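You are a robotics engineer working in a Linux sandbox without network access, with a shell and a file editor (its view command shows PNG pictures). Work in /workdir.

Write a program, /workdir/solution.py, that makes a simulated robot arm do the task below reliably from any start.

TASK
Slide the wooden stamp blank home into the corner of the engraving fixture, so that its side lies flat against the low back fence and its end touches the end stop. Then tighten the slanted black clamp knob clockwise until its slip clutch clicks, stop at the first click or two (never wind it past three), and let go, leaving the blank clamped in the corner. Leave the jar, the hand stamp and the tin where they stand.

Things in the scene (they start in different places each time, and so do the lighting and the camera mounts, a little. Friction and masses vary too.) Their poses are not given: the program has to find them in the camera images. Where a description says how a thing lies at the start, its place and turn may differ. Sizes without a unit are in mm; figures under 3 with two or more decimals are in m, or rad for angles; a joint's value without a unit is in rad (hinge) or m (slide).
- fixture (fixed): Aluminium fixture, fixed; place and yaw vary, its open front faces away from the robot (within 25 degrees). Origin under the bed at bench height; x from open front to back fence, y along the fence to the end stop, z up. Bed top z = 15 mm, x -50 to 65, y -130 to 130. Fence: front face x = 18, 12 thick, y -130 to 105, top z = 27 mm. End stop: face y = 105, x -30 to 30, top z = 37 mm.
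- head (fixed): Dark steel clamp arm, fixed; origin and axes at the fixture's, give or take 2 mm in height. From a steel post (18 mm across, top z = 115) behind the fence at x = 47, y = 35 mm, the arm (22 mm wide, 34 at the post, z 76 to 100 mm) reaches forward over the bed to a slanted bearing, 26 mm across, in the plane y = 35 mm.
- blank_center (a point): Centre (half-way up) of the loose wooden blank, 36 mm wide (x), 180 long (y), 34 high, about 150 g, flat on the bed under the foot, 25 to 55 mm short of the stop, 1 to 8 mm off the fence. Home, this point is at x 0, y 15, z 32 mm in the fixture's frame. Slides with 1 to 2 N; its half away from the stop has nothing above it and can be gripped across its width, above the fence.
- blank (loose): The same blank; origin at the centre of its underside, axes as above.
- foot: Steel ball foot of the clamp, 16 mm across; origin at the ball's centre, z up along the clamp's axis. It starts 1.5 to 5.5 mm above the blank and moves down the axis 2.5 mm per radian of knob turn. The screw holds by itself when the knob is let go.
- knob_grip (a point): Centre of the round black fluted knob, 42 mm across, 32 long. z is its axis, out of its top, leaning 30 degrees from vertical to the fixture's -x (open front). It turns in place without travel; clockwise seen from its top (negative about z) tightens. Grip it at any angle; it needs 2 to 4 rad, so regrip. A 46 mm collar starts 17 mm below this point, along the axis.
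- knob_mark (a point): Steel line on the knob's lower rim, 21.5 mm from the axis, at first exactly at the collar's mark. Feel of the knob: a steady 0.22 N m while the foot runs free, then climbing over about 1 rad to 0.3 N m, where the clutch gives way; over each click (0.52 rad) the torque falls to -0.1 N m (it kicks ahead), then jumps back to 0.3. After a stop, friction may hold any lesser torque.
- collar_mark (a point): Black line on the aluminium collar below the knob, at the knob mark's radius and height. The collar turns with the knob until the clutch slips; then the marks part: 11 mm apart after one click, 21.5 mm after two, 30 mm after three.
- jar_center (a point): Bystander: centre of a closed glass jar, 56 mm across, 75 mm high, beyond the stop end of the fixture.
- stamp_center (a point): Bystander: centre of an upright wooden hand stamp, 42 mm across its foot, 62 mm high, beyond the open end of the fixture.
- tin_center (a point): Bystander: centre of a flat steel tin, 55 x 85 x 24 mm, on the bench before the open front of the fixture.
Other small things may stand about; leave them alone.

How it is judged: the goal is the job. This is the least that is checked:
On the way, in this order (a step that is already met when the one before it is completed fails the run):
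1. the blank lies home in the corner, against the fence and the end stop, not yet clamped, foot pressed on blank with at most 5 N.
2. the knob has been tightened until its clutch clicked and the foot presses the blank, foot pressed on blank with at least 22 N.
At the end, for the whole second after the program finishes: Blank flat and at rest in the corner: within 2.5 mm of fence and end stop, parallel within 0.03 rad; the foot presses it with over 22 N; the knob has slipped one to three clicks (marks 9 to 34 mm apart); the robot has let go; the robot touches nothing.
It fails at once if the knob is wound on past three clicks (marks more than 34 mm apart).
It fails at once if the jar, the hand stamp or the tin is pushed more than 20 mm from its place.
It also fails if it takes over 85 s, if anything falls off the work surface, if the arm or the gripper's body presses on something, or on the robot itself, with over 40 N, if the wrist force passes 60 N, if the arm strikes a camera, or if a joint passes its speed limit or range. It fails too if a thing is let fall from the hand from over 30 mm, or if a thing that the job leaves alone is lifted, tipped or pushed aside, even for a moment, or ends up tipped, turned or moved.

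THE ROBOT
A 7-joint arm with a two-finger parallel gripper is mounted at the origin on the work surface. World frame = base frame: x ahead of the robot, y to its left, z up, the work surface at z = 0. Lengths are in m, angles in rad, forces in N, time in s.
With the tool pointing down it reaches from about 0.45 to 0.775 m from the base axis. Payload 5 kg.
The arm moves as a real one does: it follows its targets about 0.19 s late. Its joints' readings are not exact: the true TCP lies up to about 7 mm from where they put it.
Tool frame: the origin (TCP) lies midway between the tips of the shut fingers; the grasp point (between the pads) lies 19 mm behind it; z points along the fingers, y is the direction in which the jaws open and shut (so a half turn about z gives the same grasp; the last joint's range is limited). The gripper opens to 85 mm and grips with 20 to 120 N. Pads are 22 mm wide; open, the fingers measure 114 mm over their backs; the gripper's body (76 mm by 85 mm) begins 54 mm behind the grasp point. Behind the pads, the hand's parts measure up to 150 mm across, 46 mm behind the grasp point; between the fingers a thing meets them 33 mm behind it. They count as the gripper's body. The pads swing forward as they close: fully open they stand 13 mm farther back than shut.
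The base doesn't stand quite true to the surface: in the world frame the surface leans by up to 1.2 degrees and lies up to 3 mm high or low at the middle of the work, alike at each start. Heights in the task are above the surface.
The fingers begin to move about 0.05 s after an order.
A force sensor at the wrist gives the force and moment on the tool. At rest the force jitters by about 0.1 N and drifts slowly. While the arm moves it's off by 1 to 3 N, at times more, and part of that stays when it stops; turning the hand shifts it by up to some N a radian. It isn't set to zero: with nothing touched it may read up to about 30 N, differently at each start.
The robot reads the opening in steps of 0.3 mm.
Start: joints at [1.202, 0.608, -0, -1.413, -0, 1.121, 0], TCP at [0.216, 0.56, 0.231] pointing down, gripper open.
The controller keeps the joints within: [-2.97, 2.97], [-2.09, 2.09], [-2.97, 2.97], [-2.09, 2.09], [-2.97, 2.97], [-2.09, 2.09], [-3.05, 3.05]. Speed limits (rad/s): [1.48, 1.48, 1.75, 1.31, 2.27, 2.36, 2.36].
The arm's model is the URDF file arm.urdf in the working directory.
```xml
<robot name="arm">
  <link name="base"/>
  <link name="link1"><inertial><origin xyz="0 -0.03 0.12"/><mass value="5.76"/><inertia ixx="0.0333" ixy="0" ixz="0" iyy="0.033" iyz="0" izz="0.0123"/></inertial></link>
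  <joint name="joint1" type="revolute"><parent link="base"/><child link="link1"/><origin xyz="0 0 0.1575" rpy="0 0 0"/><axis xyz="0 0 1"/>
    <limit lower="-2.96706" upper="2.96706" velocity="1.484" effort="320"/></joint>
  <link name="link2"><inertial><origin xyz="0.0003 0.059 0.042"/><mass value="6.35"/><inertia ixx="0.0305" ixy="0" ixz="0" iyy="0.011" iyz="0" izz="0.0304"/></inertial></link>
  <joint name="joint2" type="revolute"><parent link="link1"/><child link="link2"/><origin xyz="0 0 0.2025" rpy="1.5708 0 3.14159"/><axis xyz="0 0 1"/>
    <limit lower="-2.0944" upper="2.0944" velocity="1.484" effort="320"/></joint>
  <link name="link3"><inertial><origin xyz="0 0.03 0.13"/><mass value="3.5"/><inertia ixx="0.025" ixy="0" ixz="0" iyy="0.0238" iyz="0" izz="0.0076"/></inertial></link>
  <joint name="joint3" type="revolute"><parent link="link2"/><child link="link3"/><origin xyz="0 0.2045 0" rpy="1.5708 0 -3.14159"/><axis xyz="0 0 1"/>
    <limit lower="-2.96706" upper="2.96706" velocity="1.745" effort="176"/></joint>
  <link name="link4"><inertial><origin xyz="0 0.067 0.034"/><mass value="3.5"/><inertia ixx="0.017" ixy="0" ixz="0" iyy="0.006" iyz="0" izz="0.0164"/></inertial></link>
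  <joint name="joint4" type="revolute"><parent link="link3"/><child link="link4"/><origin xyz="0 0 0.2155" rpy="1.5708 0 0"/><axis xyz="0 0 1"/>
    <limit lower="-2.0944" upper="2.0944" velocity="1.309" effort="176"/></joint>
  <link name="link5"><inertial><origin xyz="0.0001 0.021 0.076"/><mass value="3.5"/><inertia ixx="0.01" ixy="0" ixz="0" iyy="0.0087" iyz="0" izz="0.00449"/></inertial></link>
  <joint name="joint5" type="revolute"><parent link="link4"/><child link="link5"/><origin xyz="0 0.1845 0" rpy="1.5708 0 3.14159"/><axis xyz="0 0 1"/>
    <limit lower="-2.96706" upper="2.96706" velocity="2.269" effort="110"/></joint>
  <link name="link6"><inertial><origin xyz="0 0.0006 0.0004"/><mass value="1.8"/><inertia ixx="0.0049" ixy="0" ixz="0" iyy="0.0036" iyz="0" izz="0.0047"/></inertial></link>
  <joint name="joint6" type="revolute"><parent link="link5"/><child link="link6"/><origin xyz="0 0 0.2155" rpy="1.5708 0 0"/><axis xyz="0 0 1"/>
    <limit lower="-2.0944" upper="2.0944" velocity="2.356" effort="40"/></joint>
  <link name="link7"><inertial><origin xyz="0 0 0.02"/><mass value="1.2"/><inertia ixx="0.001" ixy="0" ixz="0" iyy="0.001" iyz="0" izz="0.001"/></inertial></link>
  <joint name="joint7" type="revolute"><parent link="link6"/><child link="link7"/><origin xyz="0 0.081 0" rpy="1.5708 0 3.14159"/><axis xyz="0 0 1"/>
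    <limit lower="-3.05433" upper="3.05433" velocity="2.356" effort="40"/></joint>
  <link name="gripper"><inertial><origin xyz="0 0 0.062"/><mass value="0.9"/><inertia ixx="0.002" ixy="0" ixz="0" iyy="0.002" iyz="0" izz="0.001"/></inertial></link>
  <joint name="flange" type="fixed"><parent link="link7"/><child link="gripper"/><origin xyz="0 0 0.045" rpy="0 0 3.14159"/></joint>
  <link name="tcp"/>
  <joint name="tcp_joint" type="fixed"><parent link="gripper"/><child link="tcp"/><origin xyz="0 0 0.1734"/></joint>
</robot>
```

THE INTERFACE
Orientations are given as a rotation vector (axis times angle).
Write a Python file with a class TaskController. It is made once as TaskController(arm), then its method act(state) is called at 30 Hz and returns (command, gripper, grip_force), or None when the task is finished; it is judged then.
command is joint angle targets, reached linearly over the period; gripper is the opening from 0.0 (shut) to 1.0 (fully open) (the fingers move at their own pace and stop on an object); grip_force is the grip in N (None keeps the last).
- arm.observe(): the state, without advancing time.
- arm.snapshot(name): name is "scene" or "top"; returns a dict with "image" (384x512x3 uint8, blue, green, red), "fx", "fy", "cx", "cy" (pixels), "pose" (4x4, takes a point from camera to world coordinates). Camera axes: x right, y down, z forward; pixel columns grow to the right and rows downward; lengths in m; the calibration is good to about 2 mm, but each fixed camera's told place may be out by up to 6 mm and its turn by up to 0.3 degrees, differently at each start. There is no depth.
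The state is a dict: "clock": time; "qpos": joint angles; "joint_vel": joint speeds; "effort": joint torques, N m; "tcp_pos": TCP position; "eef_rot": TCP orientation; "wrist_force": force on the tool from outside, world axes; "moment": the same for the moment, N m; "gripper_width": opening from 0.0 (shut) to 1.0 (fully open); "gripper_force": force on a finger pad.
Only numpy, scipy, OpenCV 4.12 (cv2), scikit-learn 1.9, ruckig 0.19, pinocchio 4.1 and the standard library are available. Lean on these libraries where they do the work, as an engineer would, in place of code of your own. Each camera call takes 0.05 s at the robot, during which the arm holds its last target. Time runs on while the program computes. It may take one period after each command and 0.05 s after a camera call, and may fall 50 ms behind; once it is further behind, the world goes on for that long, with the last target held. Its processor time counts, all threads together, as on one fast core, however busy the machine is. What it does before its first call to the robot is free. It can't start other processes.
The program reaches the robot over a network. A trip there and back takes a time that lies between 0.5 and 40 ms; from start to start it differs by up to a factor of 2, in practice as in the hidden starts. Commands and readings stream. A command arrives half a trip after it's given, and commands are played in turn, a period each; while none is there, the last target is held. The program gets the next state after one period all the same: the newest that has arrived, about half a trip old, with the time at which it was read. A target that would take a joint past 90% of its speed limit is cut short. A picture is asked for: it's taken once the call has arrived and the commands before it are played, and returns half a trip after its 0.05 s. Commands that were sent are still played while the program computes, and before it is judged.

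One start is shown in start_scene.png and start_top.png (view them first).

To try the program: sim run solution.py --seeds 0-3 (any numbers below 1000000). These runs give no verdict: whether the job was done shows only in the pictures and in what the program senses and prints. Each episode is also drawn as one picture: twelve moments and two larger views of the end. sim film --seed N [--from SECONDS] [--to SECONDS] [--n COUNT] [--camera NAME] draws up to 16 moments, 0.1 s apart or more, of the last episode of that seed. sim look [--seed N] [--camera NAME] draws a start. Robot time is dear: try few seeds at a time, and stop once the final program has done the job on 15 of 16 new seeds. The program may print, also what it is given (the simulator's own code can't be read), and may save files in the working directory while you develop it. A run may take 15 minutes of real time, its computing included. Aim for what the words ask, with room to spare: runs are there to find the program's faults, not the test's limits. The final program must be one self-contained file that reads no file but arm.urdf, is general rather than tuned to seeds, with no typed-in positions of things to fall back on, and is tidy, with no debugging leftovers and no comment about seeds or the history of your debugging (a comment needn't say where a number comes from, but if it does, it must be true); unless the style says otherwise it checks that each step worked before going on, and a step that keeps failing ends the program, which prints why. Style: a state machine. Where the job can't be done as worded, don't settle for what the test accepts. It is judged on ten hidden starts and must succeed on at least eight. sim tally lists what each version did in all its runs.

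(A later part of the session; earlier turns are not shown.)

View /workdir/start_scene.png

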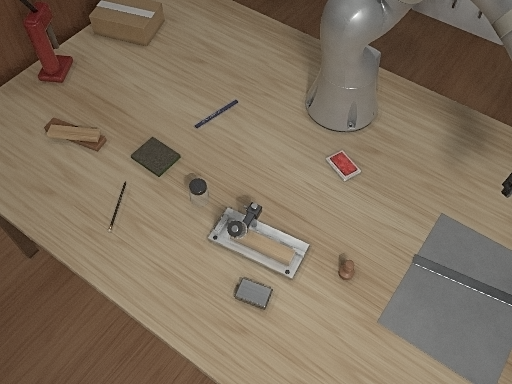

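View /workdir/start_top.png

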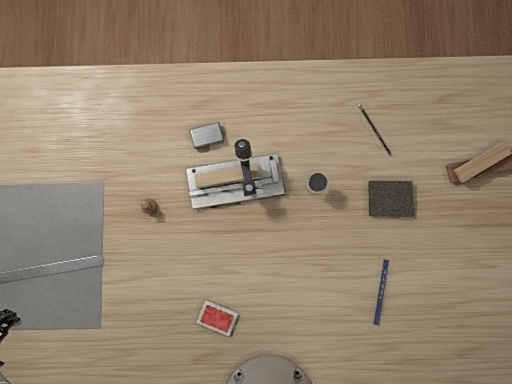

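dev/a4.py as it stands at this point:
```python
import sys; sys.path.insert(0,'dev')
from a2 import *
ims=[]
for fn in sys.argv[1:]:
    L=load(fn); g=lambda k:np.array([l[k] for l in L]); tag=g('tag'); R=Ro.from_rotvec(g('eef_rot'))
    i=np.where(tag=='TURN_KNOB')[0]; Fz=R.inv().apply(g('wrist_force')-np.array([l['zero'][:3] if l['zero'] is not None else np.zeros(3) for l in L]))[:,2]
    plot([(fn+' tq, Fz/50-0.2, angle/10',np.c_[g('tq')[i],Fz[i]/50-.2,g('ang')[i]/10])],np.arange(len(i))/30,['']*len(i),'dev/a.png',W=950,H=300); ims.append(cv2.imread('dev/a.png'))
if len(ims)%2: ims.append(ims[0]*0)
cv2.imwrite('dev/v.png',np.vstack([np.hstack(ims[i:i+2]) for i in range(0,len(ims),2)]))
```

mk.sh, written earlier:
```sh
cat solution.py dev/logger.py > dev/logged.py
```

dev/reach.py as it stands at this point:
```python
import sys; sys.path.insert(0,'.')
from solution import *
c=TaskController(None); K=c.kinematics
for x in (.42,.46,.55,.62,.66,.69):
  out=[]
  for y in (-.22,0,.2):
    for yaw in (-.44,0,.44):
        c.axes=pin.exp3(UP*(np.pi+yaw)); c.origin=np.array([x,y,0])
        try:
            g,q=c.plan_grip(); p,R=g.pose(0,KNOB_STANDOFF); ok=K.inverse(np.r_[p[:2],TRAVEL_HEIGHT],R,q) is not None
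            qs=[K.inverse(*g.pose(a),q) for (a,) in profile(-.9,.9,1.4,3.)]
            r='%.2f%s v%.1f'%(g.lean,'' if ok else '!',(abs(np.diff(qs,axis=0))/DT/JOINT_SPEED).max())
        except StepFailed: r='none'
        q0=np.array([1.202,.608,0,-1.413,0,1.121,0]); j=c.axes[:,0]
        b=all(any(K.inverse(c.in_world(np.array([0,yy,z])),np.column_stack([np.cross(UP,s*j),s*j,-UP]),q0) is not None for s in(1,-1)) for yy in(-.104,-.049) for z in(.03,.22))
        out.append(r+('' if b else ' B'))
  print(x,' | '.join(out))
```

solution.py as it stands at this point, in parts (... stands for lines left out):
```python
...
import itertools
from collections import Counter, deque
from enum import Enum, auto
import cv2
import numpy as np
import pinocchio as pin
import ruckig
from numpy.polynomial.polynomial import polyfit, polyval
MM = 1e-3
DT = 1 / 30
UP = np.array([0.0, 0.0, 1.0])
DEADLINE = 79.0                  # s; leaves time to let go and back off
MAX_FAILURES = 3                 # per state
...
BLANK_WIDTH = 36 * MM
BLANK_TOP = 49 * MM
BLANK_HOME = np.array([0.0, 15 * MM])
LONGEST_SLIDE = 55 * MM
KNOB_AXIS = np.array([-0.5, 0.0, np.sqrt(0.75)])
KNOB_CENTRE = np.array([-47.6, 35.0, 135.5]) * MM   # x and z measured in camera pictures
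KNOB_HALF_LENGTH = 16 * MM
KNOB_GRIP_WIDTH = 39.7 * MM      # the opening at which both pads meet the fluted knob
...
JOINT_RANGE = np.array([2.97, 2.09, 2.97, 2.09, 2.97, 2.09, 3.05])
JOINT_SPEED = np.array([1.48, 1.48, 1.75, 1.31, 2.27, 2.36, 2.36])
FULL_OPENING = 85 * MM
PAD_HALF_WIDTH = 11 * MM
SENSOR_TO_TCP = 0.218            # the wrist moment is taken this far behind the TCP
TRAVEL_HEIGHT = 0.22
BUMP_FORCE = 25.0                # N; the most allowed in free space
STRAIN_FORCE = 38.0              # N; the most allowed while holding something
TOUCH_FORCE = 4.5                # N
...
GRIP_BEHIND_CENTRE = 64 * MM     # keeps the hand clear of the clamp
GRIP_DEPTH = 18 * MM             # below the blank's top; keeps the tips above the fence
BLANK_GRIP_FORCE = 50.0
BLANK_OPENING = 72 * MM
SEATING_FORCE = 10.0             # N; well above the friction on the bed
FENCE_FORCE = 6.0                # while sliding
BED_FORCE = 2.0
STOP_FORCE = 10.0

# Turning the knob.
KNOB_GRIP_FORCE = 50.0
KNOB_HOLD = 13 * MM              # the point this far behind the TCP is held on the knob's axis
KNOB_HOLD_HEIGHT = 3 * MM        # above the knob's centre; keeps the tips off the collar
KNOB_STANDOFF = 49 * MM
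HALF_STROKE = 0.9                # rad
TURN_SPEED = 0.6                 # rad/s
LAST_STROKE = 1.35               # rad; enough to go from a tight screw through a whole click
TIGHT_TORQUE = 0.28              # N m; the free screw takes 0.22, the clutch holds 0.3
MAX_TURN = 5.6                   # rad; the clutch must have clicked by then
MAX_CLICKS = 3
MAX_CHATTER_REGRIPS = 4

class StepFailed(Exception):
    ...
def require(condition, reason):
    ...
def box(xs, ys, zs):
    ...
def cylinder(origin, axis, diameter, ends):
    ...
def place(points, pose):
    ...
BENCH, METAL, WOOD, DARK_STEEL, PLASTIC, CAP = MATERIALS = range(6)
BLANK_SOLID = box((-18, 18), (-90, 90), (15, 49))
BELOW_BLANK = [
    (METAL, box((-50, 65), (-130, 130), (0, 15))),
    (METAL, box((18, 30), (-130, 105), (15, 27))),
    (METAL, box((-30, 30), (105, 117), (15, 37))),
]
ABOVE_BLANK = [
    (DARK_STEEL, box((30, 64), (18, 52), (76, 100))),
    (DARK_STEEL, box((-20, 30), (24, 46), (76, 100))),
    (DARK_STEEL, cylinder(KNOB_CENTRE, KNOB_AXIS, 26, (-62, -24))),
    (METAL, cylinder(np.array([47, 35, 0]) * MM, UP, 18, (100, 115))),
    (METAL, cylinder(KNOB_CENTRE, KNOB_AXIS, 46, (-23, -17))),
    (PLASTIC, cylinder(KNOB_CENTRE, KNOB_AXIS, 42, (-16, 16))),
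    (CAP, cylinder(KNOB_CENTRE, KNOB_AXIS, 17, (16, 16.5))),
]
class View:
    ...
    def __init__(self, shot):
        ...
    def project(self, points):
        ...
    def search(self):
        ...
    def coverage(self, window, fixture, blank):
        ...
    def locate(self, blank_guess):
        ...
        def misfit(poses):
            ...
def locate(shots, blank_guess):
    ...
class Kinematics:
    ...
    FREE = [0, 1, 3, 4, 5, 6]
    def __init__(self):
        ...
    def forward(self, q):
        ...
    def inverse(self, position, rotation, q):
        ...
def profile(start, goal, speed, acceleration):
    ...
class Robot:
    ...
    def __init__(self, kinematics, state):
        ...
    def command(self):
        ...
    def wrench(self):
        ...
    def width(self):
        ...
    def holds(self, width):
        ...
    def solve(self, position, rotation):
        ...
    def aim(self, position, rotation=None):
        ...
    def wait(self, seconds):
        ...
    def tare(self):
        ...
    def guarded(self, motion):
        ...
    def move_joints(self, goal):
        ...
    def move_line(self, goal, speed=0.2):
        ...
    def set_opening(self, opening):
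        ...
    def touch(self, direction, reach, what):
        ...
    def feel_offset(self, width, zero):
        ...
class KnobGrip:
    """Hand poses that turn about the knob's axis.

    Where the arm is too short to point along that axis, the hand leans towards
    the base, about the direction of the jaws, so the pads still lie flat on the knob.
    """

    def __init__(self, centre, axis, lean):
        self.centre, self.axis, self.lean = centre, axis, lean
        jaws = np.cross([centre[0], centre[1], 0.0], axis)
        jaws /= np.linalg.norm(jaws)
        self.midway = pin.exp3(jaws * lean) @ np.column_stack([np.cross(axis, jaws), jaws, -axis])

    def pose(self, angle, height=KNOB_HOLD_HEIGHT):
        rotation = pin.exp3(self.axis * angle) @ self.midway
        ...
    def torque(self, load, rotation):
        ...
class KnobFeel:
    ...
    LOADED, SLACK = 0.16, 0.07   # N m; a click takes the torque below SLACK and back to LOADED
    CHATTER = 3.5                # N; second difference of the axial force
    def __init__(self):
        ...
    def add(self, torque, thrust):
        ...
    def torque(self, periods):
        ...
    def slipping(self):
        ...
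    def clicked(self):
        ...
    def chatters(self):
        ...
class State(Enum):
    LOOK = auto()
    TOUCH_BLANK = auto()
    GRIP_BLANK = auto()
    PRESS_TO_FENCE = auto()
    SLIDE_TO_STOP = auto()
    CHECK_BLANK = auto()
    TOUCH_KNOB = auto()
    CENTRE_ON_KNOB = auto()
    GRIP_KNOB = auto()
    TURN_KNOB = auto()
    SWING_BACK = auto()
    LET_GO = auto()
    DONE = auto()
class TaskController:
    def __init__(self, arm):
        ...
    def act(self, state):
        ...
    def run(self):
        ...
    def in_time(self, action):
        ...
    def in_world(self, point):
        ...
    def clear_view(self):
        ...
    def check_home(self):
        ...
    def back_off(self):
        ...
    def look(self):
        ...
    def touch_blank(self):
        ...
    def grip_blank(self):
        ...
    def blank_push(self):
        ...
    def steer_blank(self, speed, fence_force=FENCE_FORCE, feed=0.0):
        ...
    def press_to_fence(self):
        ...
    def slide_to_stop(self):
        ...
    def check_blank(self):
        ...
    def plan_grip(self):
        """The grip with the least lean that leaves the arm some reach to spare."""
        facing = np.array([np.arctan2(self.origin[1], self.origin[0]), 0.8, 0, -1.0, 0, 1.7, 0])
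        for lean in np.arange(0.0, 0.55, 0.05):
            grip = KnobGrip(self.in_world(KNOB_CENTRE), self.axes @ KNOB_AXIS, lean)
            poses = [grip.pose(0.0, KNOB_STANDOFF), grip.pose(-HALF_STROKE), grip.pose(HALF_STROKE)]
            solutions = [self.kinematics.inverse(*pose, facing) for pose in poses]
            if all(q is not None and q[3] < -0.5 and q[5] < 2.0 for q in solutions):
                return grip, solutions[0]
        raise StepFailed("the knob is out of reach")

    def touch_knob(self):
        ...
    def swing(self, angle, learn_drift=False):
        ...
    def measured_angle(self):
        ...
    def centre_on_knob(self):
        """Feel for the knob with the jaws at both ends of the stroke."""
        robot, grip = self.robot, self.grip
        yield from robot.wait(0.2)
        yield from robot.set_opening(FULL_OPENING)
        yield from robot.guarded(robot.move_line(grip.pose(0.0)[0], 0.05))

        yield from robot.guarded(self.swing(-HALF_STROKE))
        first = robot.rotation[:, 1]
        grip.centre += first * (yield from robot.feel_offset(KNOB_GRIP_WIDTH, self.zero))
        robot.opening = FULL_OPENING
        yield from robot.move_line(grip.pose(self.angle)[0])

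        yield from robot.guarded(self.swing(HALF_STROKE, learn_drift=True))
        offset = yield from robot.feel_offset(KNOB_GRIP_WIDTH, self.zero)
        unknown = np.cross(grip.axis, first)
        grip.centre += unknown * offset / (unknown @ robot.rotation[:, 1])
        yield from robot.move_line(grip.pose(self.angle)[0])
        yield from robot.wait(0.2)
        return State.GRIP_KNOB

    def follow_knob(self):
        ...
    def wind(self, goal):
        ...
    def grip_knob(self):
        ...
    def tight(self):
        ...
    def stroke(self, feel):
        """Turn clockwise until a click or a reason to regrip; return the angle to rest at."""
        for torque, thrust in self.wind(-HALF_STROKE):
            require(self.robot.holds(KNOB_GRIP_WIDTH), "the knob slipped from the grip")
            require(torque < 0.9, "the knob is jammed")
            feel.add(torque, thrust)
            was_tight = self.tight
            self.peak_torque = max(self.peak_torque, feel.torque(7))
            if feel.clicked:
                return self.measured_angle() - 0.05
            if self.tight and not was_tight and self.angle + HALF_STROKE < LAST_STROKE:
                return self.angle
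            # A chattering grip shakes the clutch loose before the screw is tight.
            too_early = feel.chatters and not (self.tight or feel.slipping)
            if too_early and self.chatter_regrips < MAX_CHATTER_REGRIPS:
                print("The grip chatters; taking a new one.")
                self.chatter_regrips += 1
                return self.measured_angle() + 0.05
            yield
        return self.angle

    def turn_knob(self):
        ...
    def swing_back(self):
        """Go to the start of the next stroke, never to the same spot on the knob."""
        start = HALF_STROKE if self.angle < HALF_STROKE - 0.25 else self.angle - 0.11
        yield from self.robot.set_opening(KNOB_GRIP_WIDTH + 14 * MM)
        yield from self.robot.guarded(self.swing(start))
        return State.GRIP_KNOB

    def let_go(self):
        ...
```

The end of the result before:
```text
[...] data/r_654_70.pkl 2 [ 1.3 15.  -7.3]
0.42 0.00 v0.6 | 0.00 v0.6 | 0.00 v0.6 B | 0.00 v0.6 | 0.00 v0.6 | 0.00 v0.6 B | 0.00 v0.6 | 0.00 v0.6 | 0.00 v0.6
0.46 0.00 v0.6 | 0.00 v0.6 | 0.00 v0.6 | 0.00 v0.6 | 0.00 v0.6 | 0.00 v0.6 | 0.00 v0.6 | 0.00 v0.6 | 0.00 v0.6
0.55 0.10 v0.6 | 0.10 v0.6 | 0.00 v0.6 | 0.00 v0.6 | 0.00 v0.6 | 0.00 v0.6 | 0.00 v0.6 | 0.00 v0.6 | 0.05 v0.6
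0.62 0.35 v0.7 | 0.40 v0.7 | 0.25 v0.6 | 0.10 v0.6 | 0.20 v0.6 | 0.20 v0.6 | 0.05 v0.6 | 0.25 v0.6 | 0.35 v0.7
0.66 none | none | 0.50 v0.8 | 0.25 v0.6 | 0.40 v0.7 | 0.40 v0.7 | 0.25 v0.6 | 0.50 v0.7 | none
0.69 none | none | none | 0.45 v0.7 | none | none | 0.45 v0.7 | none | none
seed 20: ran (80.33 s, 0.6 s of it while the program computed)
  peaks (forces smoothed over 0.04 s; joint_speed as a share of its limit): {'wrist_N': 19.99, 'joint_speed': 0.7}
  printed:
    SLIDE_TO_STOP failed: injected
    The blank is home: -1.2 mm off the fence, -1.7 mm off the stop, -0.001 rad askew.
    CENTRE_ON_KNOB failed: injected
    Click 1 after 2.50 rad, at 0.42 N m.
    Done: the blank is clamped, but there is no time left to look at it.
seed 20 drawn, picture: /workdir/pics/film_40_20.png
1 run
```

```bash
cd /workdir; python3 - <<'E'
s=open('solution.py').read()
def rep(a,b,n=1):
    global s
    assert s.count(a)==n,(a,s.count(a))
    s=s.replace(a,b)
rep('HALF_STROKE = 0.9                # rad\n','HALF_STROKES = (0.9, 0.6)        # rad; the shorter one needs less reach\nLEANS = np.arange(0.0, 0.52, 0.05)   # rad\n')
rep('''axis, lean):
        self.centre, self.axis, self.lean = centre, axis, lean
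''','''axis, lean, half_stroke):
        self.centre, self.axis, self.lean, self.half_stroke = centre, axis, lean, half_stroke
''')
rep('''        for lean in np.arange(0.0, 0.55, 0.05):
            grip = KnobGrip(self.in_world(KNOB_CENTRE), self.axes @ KNOB_AXIS, lean)
            poses = [grip.pose(0.0, KNOB_STANDOFF), grip.pose(-HALF_STROKE), grip.pose(HALF_STROKE)]
''','''        for half, lean in itertools.product(HALF_STROKES, LEANS):
            grip = KnobGrip(self.in_world(KNOB_CENTRE), self.axes @ KNOB_AXIS, lean, half)
            poses = [grip.pose(0.0, KNOB_STANDOFF), grip.pose(-half), grip.pose(half)]
''')
rep('self.swing(-HALF_STROKE)','self.swing(-grip.half_stroke)')
rep('self.swing(HALF_STROKE, learn','self.swing(grip.half_stroke, learn')
rep('''        for torque, thrust in self.wind(-HALF_STROKE):''','''        end = -self.grip.half_stroke
        for torque, thrust in self.wind(end):''')
rep('self.angle + HALF_STROKE < LAST','self.angle - end < LAST')
rep('''        start = HALF_STROKE if self.angle < HALF_STROKE - 0.25 else self.angle - 0.11
''','''        start = self.grip.half_stroke
        if self.angle > start - 0.25:
            start = self.angle - 0.11
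''')
assert 'HALF_STROKE ' not in s and 'HALF_STROKE)' not in s
open('solution.py','w').write(s)
E
sed -i 's/profile(-.9,.9,/profile(-g.half_stroke,g.half_stroke,/; s/%.2f%s v%.1f.%(g.lean,/%.1f %.2f%s v%.1f'"'"'%(g.half_stroke,g.lean,/' dev/reach.py; python3 dev/reach.py | tail -3
sh dev/mk.sh; (cat dev/logged.py; echo "HALF_STROKES=(0.6,); LEANS=[0.5]") > dev/f.py; sim run dev/f.py --seeds 0; python3 dev/a4.py data/r_654_70.pkl
```

View /workdir/dev/v.png

```bash
cd /workdir; sed -n '1,70p;325,720p' solution.py
```

```text
0.62 0.9 0.35 v0.7 | 0.9 0.40 v0.7 | 0.9 0.25 v0.6 | 0.9 0.10 v0.6 | 0.9 0.20 v0.6 | 0.9 0.20 v0.6 | 0.9 0.05 v0.6 | 0.9 0.25 v0.6 | 0.9 0.35 v0.7
0.66 0.6 0.45 v0.7 | 0.6 0.50 v0.7 | 0.9 0.50 v0.8 | 0.9 0.25 v0.6 | 0.9 0.40 v0.7 | 0.9 0.40 v0.7 | 0.9 0.25 v0.6 | 0.9 0.50 v0.7 | 0.6 0.45 v0.7
0.69 none | none | 0.6 0.50 v0.8 | 0.9 0.45 v0.7 | 0.6 0.45 v0.7 | 0.6 0.45 v0.7 | 0.9 0.45 v0.7 | 0.6 0.50 v0.7 | none
seed 0: ran (63.25 s, 0.74 s of it while the program computed)
  peaks (forces smoothed over 0.04 s; joint_speed as a share of its limit): {'wrist_N': 17.41, 'joint_speed': 0.75}
  printed:
    data/r_654_70.pkl [0.655 0.07  2.75 ] [-0.0039 -0.0132 -0.0161]
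    The blank is home: -0.5 mm off the fence, -0.1 mm off the stop, -0.013 rad askew.
    lean 0.50 knob shift [0.9 3.9 3.4] origin [-2.3  0.   2.3]
    The grip chatters; taking a new one.
    Click 1 after 3.63 rad, at 0.41 N m.
    Done: the blank is clamped, -0.5 mm off the fence, -0.1 mm off the stop, -0.013 rad askew.
seed 0 drawn, picture: /workdir/pics/film_41_0.png
1 run
```

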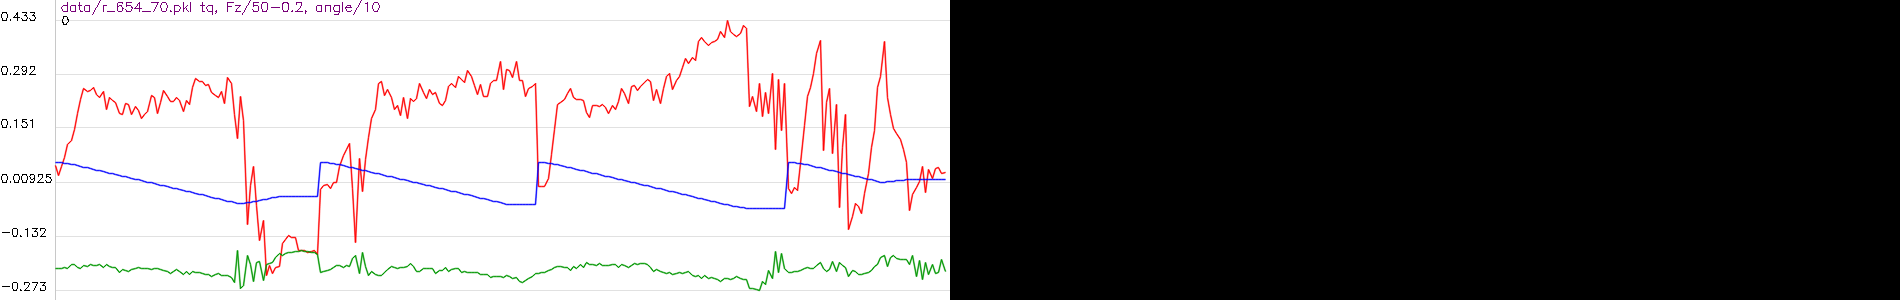

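```text
"""Slide the stamp blank into the fixture's corner and clamp it.

The cameras give the fixture's pose to about a centimetre; touch gives the rest.
The job is a state machine. Each state is a generator that yields once per
control period and returns the next state, or raises StepFailed.
"""
import itertools
from collections import Counter, deque
from enum import Enum, auto

import cv2
import numpy as np
import pinocchio as pin
import ruckig
from numpy.polynomial.polynomial import polyfit, polyval

MM = 1e-3
DT = 1 / 30
UP = np.array([0.0, 0.0, 1.0])
DEADLINE = 79.0                  # s; leaves time to let go and back off
MAX_FAILURES = 3                 # per state

# Parts, in the fixture's frame.
BLANK_WIDTH = 36 * MM
BLANK_TOP = 49 * MM
BLANK_HOME = np.array([0.0, 15 * MM])
LONGEST_SLIDE = 55 * MM
KNOB_AXIS = np.array([-0.5, 0.0, np.sqrt(0.75)])
KNOB_CENTRE = np.array([-47.6, 35.0, 135.5]) * MM   # x and z measured in camera pictures
KNOB_HALF_LENGTH = 16 * MM
KNOB_GRIP_WIDTH = 39.7 * MM      # the opening at which both pads meet the fluted knob

# Robot.
JOINT_RANGE = np.array([2.97, 2.09, 2.97, 2.09, 2.97, 2.09, 3.05])
JOINT_SPEED = np.array([1.48, 1.48, 1.75, 1.31, 2.27, 2.36, 2.36])
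FULL_OPENING = 85 * MM
PAD_HALF_WIDTH = 11 * MM
SENSOR_TO_TCP = 0.218            # the wrist moment is taken this far behind the TCP
TRAVEL_HEIGHT = 0.22
BUMP_FORCE = 25.0                # N; the most allowed in free space
STRAIN_FORCE = 38.0              # N; the most allowed while holding something
TOUCH_FORCE = 4.5                # N

# Seating the blank.
GRIP_BEHIND_CENTRE = 64 * MM     # keeps the hand clear of the clamp
GRIP_DEPTH = 18 * MM             # below the blank's top; keeps the tips above the fence
BLANK_GRIP_FORCE = 50.0
BLANK_OPENING = 72 * MM
SEATING_FORCE = 10.0             # N; well above the friction on the bed
FENCE_FORCE = 6.0                # while sliding
BED_FORCE = 2.0
STOP_FORCE = 10.0

# Turning the knob.
KNOB_GRIP_FORCE = 50.0
KNOB_HOLD = 13 * MM              # the point this far behind the TCP is held on the knob's axis
KNOB_HOLD_HEIGHT = 3 * MM        # above the knob's centre; keeps the tips off the collar
KNOB_STANDOFF = 49 * MM
HALF_STROKES = (0.9, 0.6)        # rad; the shorter one needs less reach
LEANS = np.arange(0.0, 0.52, 0.05)   # rad
TURN_SPEED = 0.6                 # rad/s
LAST_STROKE = 1.35               # rad; enough to go from a tight screw through a whole click
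TIGHT_TORQUE = 0.28              # N m; the free screw takes 0.22, the clutch holds 0.3
MAX_TURN = 5.6                   # rad; the clutch must have clicked by then
MAX_CLICKS = 3
MAX_CHATTER_REGRIPS = 4


class StepFailed(Exception):
    """A step did not have the effect it should have."""
        length = max(np.linalg.norm(goal - start), 1e-6)
        for (distance,) in profile(0.0, length, speed, 0.6):
            self.aim(start + (goal - start) * distance / length)
            yield

    def set_opening(self, opening):
        self.opening = opening
        for _ in range(round(1.5 / DT)):
            if abs(self.width - opening) < 2 * MM:
                return
            yield

    def touch(self, direction, reach, what):
        """Creep along direction until contact, spring back, and return the point of contact."""
        zero = yield from self.tare()
        start = self.position
        while (zero - self.wrench)[:3] @ direction < TOUCH_FORCE:
            require((self.position - start) @ direction < reach, f"the fingers did not meet {what}")
            self.aim(self.position + direction * 5 * MM * DT)
            yield
        contact = np.array(self.state["tcp_pos"])
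        self.aim(self.position - direction * 3 * MM)
        yield
        return contact

    def feel_offset(self, width, zero):
        """Close slowly on a thing until a finger meets it; return its offset along the jaws."""
        jaws = self.rotation[:, 1]
        self.grip_force = 20.0
        while True:
            push = (self.wrench - zero)[:3] @ jaws
            if abs(push) > 2.5 or self.state["gripper_force"] > 6:
                offset = np.sign(push) * max(self.width - width, 0.0) / 2
                self.opening = min(self.width + 3 * MM, FULL_OPENING)
                return offset
            require(self.width > width - 8 * MM, "there is nothing between the fingers")
            self.opening -= 22 * MM * DT
            yield


# ---------------------------------------------------------------- the knob

class KnobGrip:
    """Hand poses that turn about the knob's axis.

    Where the arm is too short to point along that axis, the hand leans towards
    the base, about the direction of the jaws, so the pads still lie flat on the knob.
    """

    def __init__(self, centre, axis, lean, half_stroke):
        self.centre, self.axis, self.lean, self.half_stroke = centre, axis, lean, half_stroke
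        jaws = np.cross([centre[0], centre[1], 0.0], axis)
        jaws /= np.linalg.norm(jaws)
        self.midway = pin.exp3(jaws * lean) @ np.column_stack([np.cross(axis, jaws), jaws, -axis])

    def pose(self, angle, height=KNOB_HOLD_HEIGHT):
        rotation = pin.exp3(self.axis * angle) @ self.midway
        return self.centre + self.axis * height + rotation[:, 2] * KNOB_HOLD, rotation

    def torque(self, load, rotation):
        """The knob's resistance to clockwise turning, from the load at the wrist."""
        lever = -rotation[:, 2] * (SENSOR_TO_TCP - KNOB_HOLD)
        return self.axis @ (load[3:] + np.cross(lever, load[:3]))


class KnobFeel:
    """Reads one stroke's torque and axial force."""

    LOADED, SLACK = 0.16, 0.07   # N m; a click takes the torque below SLACK and back to LOADED
    CHATTER = 3.5                # N; second difference of the axial force

    def __init__(self):
        self.torques = []
        self.thrusts = []
        self.loaded = False
        self.since_slack = None  # rad turned since the clutch gave way

    def add(self, torque, thrust):
        self.torques.append(torque)
        self.thrusts.append(thrust)
        if self.since_slack is not None:
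            self.since_slack += TURN_SPEED * DT
        elif self.loaded and self.torque(4) < self.SLACK:
            self.since_slack = 0.0
        self.loaded |= self.torque(4) > self.LOADED

    def torque(self, periods):
        """The mean over the latest periods."""
        return sum(self.torques[-periods:]) / periods

    @property
    def slipping(self):
        return self.since_slack is not None

    @property
    def clicked(self):
        return self.slipping and (self.since_slack > 0.1 and self.torque(4) > self.LOADED
                                  or self.since_slack > 0.35)

    @property
    def chatters(self):
        return len(self.thrusts) > 2 and abs(np.diff(self.thrusts[-3:], 2)[0]) > self.CHATTER


# ---------------------------------------------------------------- the job

class State(Enum):
    LOOK = auto()
    TOUCH_BLANK = auto()
    GRIP_BLANK = auto()
    PRESS_TO_FENCE = auto()
    SLIDE_TO_STOP = auto()
    CHECK_BLANK = auto()
    TOUCH_KNOB = auto()
    CENTRE_ON_KNOB = auto()
    GRIP_KNOB = auto()
    TURN_KNOB = auto()
    SWING_BACK = auto()
    LET_GO = auto()
    DONE = auto()


class TaskController:
    def __init__(self, arm):
        cv2.setNumThreads(1)
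        self.arm = arm
        self.kinematics = Kinematics()
        self.robot = None
        self.state = State.LOOK
        self.fixture = None          # pose (x, y, yaw) in the world, as seen
        self.axes = None             # the fixture's axes in the world
        self.origin = None           # the fixture's origin, corrected by touch
        self.blank = np.array([-4.5 * MM, -25 * MM, 0.0])   # in the fixture; starts the first fit
        self.zero = None             # the wrench with nothing touched
        self.grip = None             # KnobGrip
        self.angle = 0.0             # of the hand about the knob's axis
        self.drift = None            # of that wrench as the hand turns: a polynomial in angle
        self.zero_angle = 0.0        # where self.zero was read
        self.turned = 0.0            # rad, clockwise
        self.peak_torque = 0.0       # the screw holds by itself, so this tells how tight it is
        self.clicks = 0
        self.chatter_regrips = 0
        # For each state, what it does and where to start again if it fails.
        self.states = {
            State.LOOK: (self.look, State.LOOK),
            State.TOUCH_BLANK: (self.touch_blank, State.LOOK),
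            State.GRIP_BLANK: (self.grip_blank, State.LOOK),
            State.PRESS_TO_FENCE: (self.press_to_fence, State.LOOK),
            State.SLIDE_TO_STOP: (self.slide_to_stop, State.LOOK),
            State.CHECK_BLANK: (self.check_blank, State.LOOK),
            State.TOUCH_KNOB: (self.touch_knob, State.TOUCH_KNOB),
            State.CENTRE_ON_KNOB: (self.centre_on_knob, State.TOUCH_KNOB),
            State.GRIP_KNOB: (self.grip_knob, State.TOUCH_KNOB),
            State.TURN_KNOB: (self.turn_knob, State.TOUCH_KNOB),
            State.SWING_BACK: (self.swing_back, State.TOUCH_KNOB),
            State.LET_GO: (self.let_go, None),
        }
        self.machine = self.run()

    def act(self, state):
        if self.robot is None:
            self.robot = Robot(self.kinematics, state)
        self.robot.state = state
        try:
            next(self.machine)
        except StopIteration:
            return None
        return self.robot.command()

    def run(self):
        failures = Counter()
        while self.state is not State.DONE:
            action, restart = self.states[self.state]
            try:
                self.state = yield from self.in_time(action())
            except StepFailed as failure:
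                print(f"{self.state.name} failed: {failure}")
                failures[self.state] += 1
                yield from self.back_off()
                wound_up = self.turned >= MAX_TURN or self.clicks >= MAX_CLICKS
                if (restart is None or wound_up or failures[self.state] >= MAX_FAILURES
                        or self.robot.state["clock"] > DEADLINE):
                    print(f"Giving up in {self.state.name}: {failure}")
                    return
                self.state = restart

    def in_time(self, action):
        while True:
            require(self.robot.state["clock"] < DEADLINE or self.state is State.LET_GO, "out of time")
            try:
                next(action)
            except StopIteration as end:
                return end.value
            yield

    # Helpers shared by the states.

    def in_world(self, point):
        return self.origin + self.axes @ point

    def clear_view(self):
        """Swing the arm back to the side where it started, out of the cameras' way."""
        robot = self.robot
        yield from robot.guarded(robot.move_joints(np.r_[robot.start_bearing, robot.q[1:]]))
        yield from robot.wait(0.2)

    def check_home(self):
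        """Look down on the blank; fail unless it lies in the corner."""
        yield from self.clear_view()
        self.blank = View(self.arm.snapshot("top")).locate(np.r_[BLANK_HOME, 0.0])[3:]
        off_fence, off_stop = BLANK_HOME - self.blank[:2]
        report = (f"{off_fence / MM:.1f} mm off the fence, {off_stop / MM:.1f} mm off the stop, "
                  f"{self.blank[2]:.3f} rad askew")
        require(max(off_fence, off_stop) < 2.5 * MM and abs(self.blank[2]) < 0.03,
                f"the blank looks {report}")
        return report

    def back_off(self):
        """Open the hand and draw it back to travel height."""
        robot = self.robot
        if robot.opening > 0:
            yield from robot.set_opening(max(robot.opening, BLANK_OPENING))
        try:
            if robot.position[2] < TRAVEL_HEIGHT - 0.05:
                yield from robot.move_line(robot.position - robot.rotation[:, 2] * 20 * MM)
            yield from robot.move_line(np.r_[robot.position[:2], TRAVEL_HEIGHT])
        except StepFailed as failure:
            print(f"Could not back off all the way: {failure}")

    # The blank.

    def look(self):
        yield from self.clear_view()
        shots = [self.arm.snapshot(name) for name in ("top", "scene")]
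        self.fixture, self.blank = locate(shots, self.blank)
        require(-25 * MM < self.blank[0] < 4 * MM and self.blank[1] < 20 * MM,
                "the blank is not on the bed")
        self.axes = pin.exp3(UP * self.fixture[2])
        self.origin = np.r_[self.fixture[:2], 0.0]
        return State.TOUCH_BLANK

    def touch_blank(self):
        """Learn the blank's height with the shut fingers."""
        robot = self.robot
        spot = self.in_world(place(np.array([0, -GRIP_BEHIND_CENTRE, BLANK_TOP]), self.blank))
        above = np.r_[spot[:2], TRAVEL_HEIGHT]
        across = self.axes[:, 0]
        options = [self.kinematics.inverse(above, np.column_stack([np.cross(UP, jaws), jaws, -UP]),
                                           robot.q) for jaws in (across, -across)]
        options = [q for q in options if q is not None]
        require(options, "the blank is out of reach")
        robot.opening = 0.0
        yield from robot.guarded(robot.move_joints(min(options, key=lambda q: abs(q[6]))))
        yield from robot.guarded(robot.move_line(spot + UP * 13 * MM))
        contact = yield from robot.touch(-UP, 26 * MM, "the blank's top")
        self.origin[2] = contact[2] - BLANK_TOP
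        return State.GRIP_BLANK

    def grip_blank(self):
        robot = self.robot
        yield from robot.wait(0.2)
        yield from robot.set_opening(BLANK_OPENING)
        height = self.origin[2] + BLANK_TOP - GRIP_DEPTH
        yield from robot.guarded(robot.move_line(np.r_[robot.position[:2], height], 0.04))
        self.zero = yield from robot.tare()
        offset = yield from robot.feel_offset(BLANK_WIDTH, self.zero)
        yield from robot.move_line(robot.position + robot.rotation[:, 1] * offset)
        yield from robot.wait(0.2)
        robot.opening, robot.grip_force = BLANK_WIDTH - 10 * MM, BLANK_GRIP_FORCE
        yield from robot.wait(0.4)
        require(robot.holds(BLANK_WIDTH), "the blank is not in the grip")
        return State.PRESS_TO_FENCE

    def blank_push(self):
        """Force and yaw moment that the hand puts on the blank, in the fixture's axes."""
        load = self.zero - self.robot.wrench
        return self.axes.T @ load[:3], load[5]

    def steer_blank(self, speed, fence_force=FENCE_FORCE, feed=0.0):
        """One period at speed along the fence, with the blank kept on the bed and on the fence."""
        robot = self.robot
        require(robot.holds(BLANK_WIDTH), "the blank slipped from the grip")
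        force, moment = self.blank_push()
        require(np.linalg.norm(force) < STRAIN_FORCE, "the blank is jammed")
        inward = feed + 0.22 * MM * (fence_force - force[0])
        upward = 0.09 * MM * (-BED_FORCE - force[2])
        # The blank lies flat when the fence pushes back at the middle of its length.
        skew = moment + GRIP_BEHIND_CENTRE * force[0]
        robot.aim(robot.position + self.axes @ [inward, speed, upward] * DT,
                  pin.exp3(-UP * 0.04 * skew * DT) @ robot.rotation)
        return force, skew

    def press_to_fence(self):
        robot = self.robot
        start = robot.position
        touching, settled = False, 0.0
        for _ in range(round(10 / DT)):
            force, skew = self.steer_blank(0.0, SEATING_FORCE, 0.0 if touching else 2.5 * MM)
            touching = force[0] > 0.85 * SEATING_FORCE
            settled = settled + DT if touching and abs(skew) < 0.2 else 0.0
            if settled > 0.5:
                return State.SLIDE_TO_STOP
            require((robot.position - start) @ self.axes[:, 0] < 28 * MM, "the fence was not met")
            yield
        raise StepFailed("the blank does not settle against the fence")

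    def slide_to_stop(self):
        robot = self.robot
        start = robot.position
        expected = BLANK_HOME[1] - self.blank[1]
        drag = deque(maxlen=30)
        while True:
            remaining = expected - (robot.position - start) @ self.axes[:, 1]
            require(remaining > -12 * MM, "the end stop was not met")
            force, _ = self.steer_blank(10 * MM if remaining > 6 * MM else 4 * MM)
            drag.append(force[1])
            if force[1] > max(STOP_FORCE, np.median(drag) + 5) and remaining < 12 * MM:
                break
            require(force[1] < 25, "the blank sticks short of the end stop")
            yield
        for _ in range(round(1.0 / DT)):
            force, _ = self.steer_blank(0.2 * MM * (max(STOP_FORCE, np.median(drag) + 3) - force[1]))
            yield
        require(force[0] > FENCE_FORCE / 2 and force[1] > STOP_FORCE / 2,
                "the blank does not bear on both the fence and the end stop")
        across = self.axes[:, 0]
        self.origin += across * ((robot.state["tcp_pos"] - self.origin) @ across)
        return State.CHECK_BLANK

    def check_blank(self):
        robot = self.robot
        robot.grip_force = 20.0
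        yield from robot.set_opening(BLANK_OPENING)
        yield from robot.guarded(robot.move_line(np.r_[robot.position[:2], TRAVEL_HEIGHT]))
        report = yield from self.check_home()
        print(f"The blank is home: {report}.")
        return State.TOUCH_KNOB

    # The knob.

    def plan_grip(self):
        """The grip with the least lean that leaves the arm some reach to spare."""
        facing = np.array([np.arctan2(self.origin[1], self.origin[0]), 0.8, 0, -1.0, 0, 1.7, 0])
        for half, lean in itertools.product(HALF_STROKES, LEANS):
            grip = KnobGrip(self.in_world(KNOB_CENTRE), self.axes @ KNOB_AXIS, lean, half)
            poses = [grip.pose(0.0, KNOB_STANDOFF), grip.pose(-half), grip.pose(half)]
            solutions = [self.kinematics.inverse(*pose, facing) for pose in poses]
            if all(q is not None and q[3] < -0.5 and q[5] < 2.0 for q in solutions):
                return grip, solutions[0]
        raise StepFailed("the knob is out of reach")

    def touch_knob(self):
        """Learn where the knob lies along its axis, with the shut fingers on its top."""
        robot = self.robot
        self.grip, facing = self.plan_grip()
        grip, self.angle = self.grip, 0.0
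        standoff, rotation = grip.pose(0.0, KNOB_STANDOFF)
        above = self.kinematics.inverse(np.r_[standoff[:2], TRAVEL_HEIGHT], rotation, facing)
        require(above is not None, "the space above the knob is out of reach")
        robot.opening = 0.0
        yield from robot.guarded(robot.move_joints(above))
        yield from robot.guarded(robot.move_line(standoff))
        contact = yield from robot.touch(-grip.axis, 36 * MM, "the knob's top")
        top = contact - grip.axis * PAD_HALF_WIDTH * np.sin(grip.lean)
        grip.centre += grip.axis * ((top - grip.centre) @ grip.axis - KNOB_HALF_LENGTH)
        return State.CENTRE_ON_KNOB

    def swing(self, angle, learn_drift=False):
        """Turn the open hand about the knob and zero the force sensor there."""
        robot = self.robot
        angles, wrenches = [], []
        for (self.angle,) in profile(self.angle, angle, 1.4, 3.0):
            robot.aim(*self.grip.pose(self.angle))
            yield
            angles.append(self.measured_angle())
            wrenches.append(robot.wrench)
        self.zero, self.zero_angle = (yield from robot.tare()), angle
        if learn_drift:
            self.drift = polyfit(angles + [angle] * 10, wrenches + [self.zero] * 10, 2)

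    def measured_angle(self):
        rotation = pin.exp3(np.array(self.robot.state["eef_rot"]))
        return pin.log3(rotation @ self.grip.midway.T) @ self.grip.axis

    def centre_on_knob(self):
        """Feel for the knob with the jaws at both ends of the stroke."""
        robot, grip = self.robot, self.grip
        yield from robot.wait(0.2)
        yield from robot.set_opening(FULL_OPENING)
        yield from robot.guarded(robot.move_line(grip.pose(0.0)[0], 0.05))

        yield from robot.guarded(self.swing(-grip.half_stroke))
        first = robot.rotation[:, 1]
        grip.centre += first * (yield from robot.feel_offset(KNOB_GRIP_WIDTH, self.zero))
        robot.opening = FULL_OPENING
        yield from robot.move_line(grip.pose(self.angle)[0])
```

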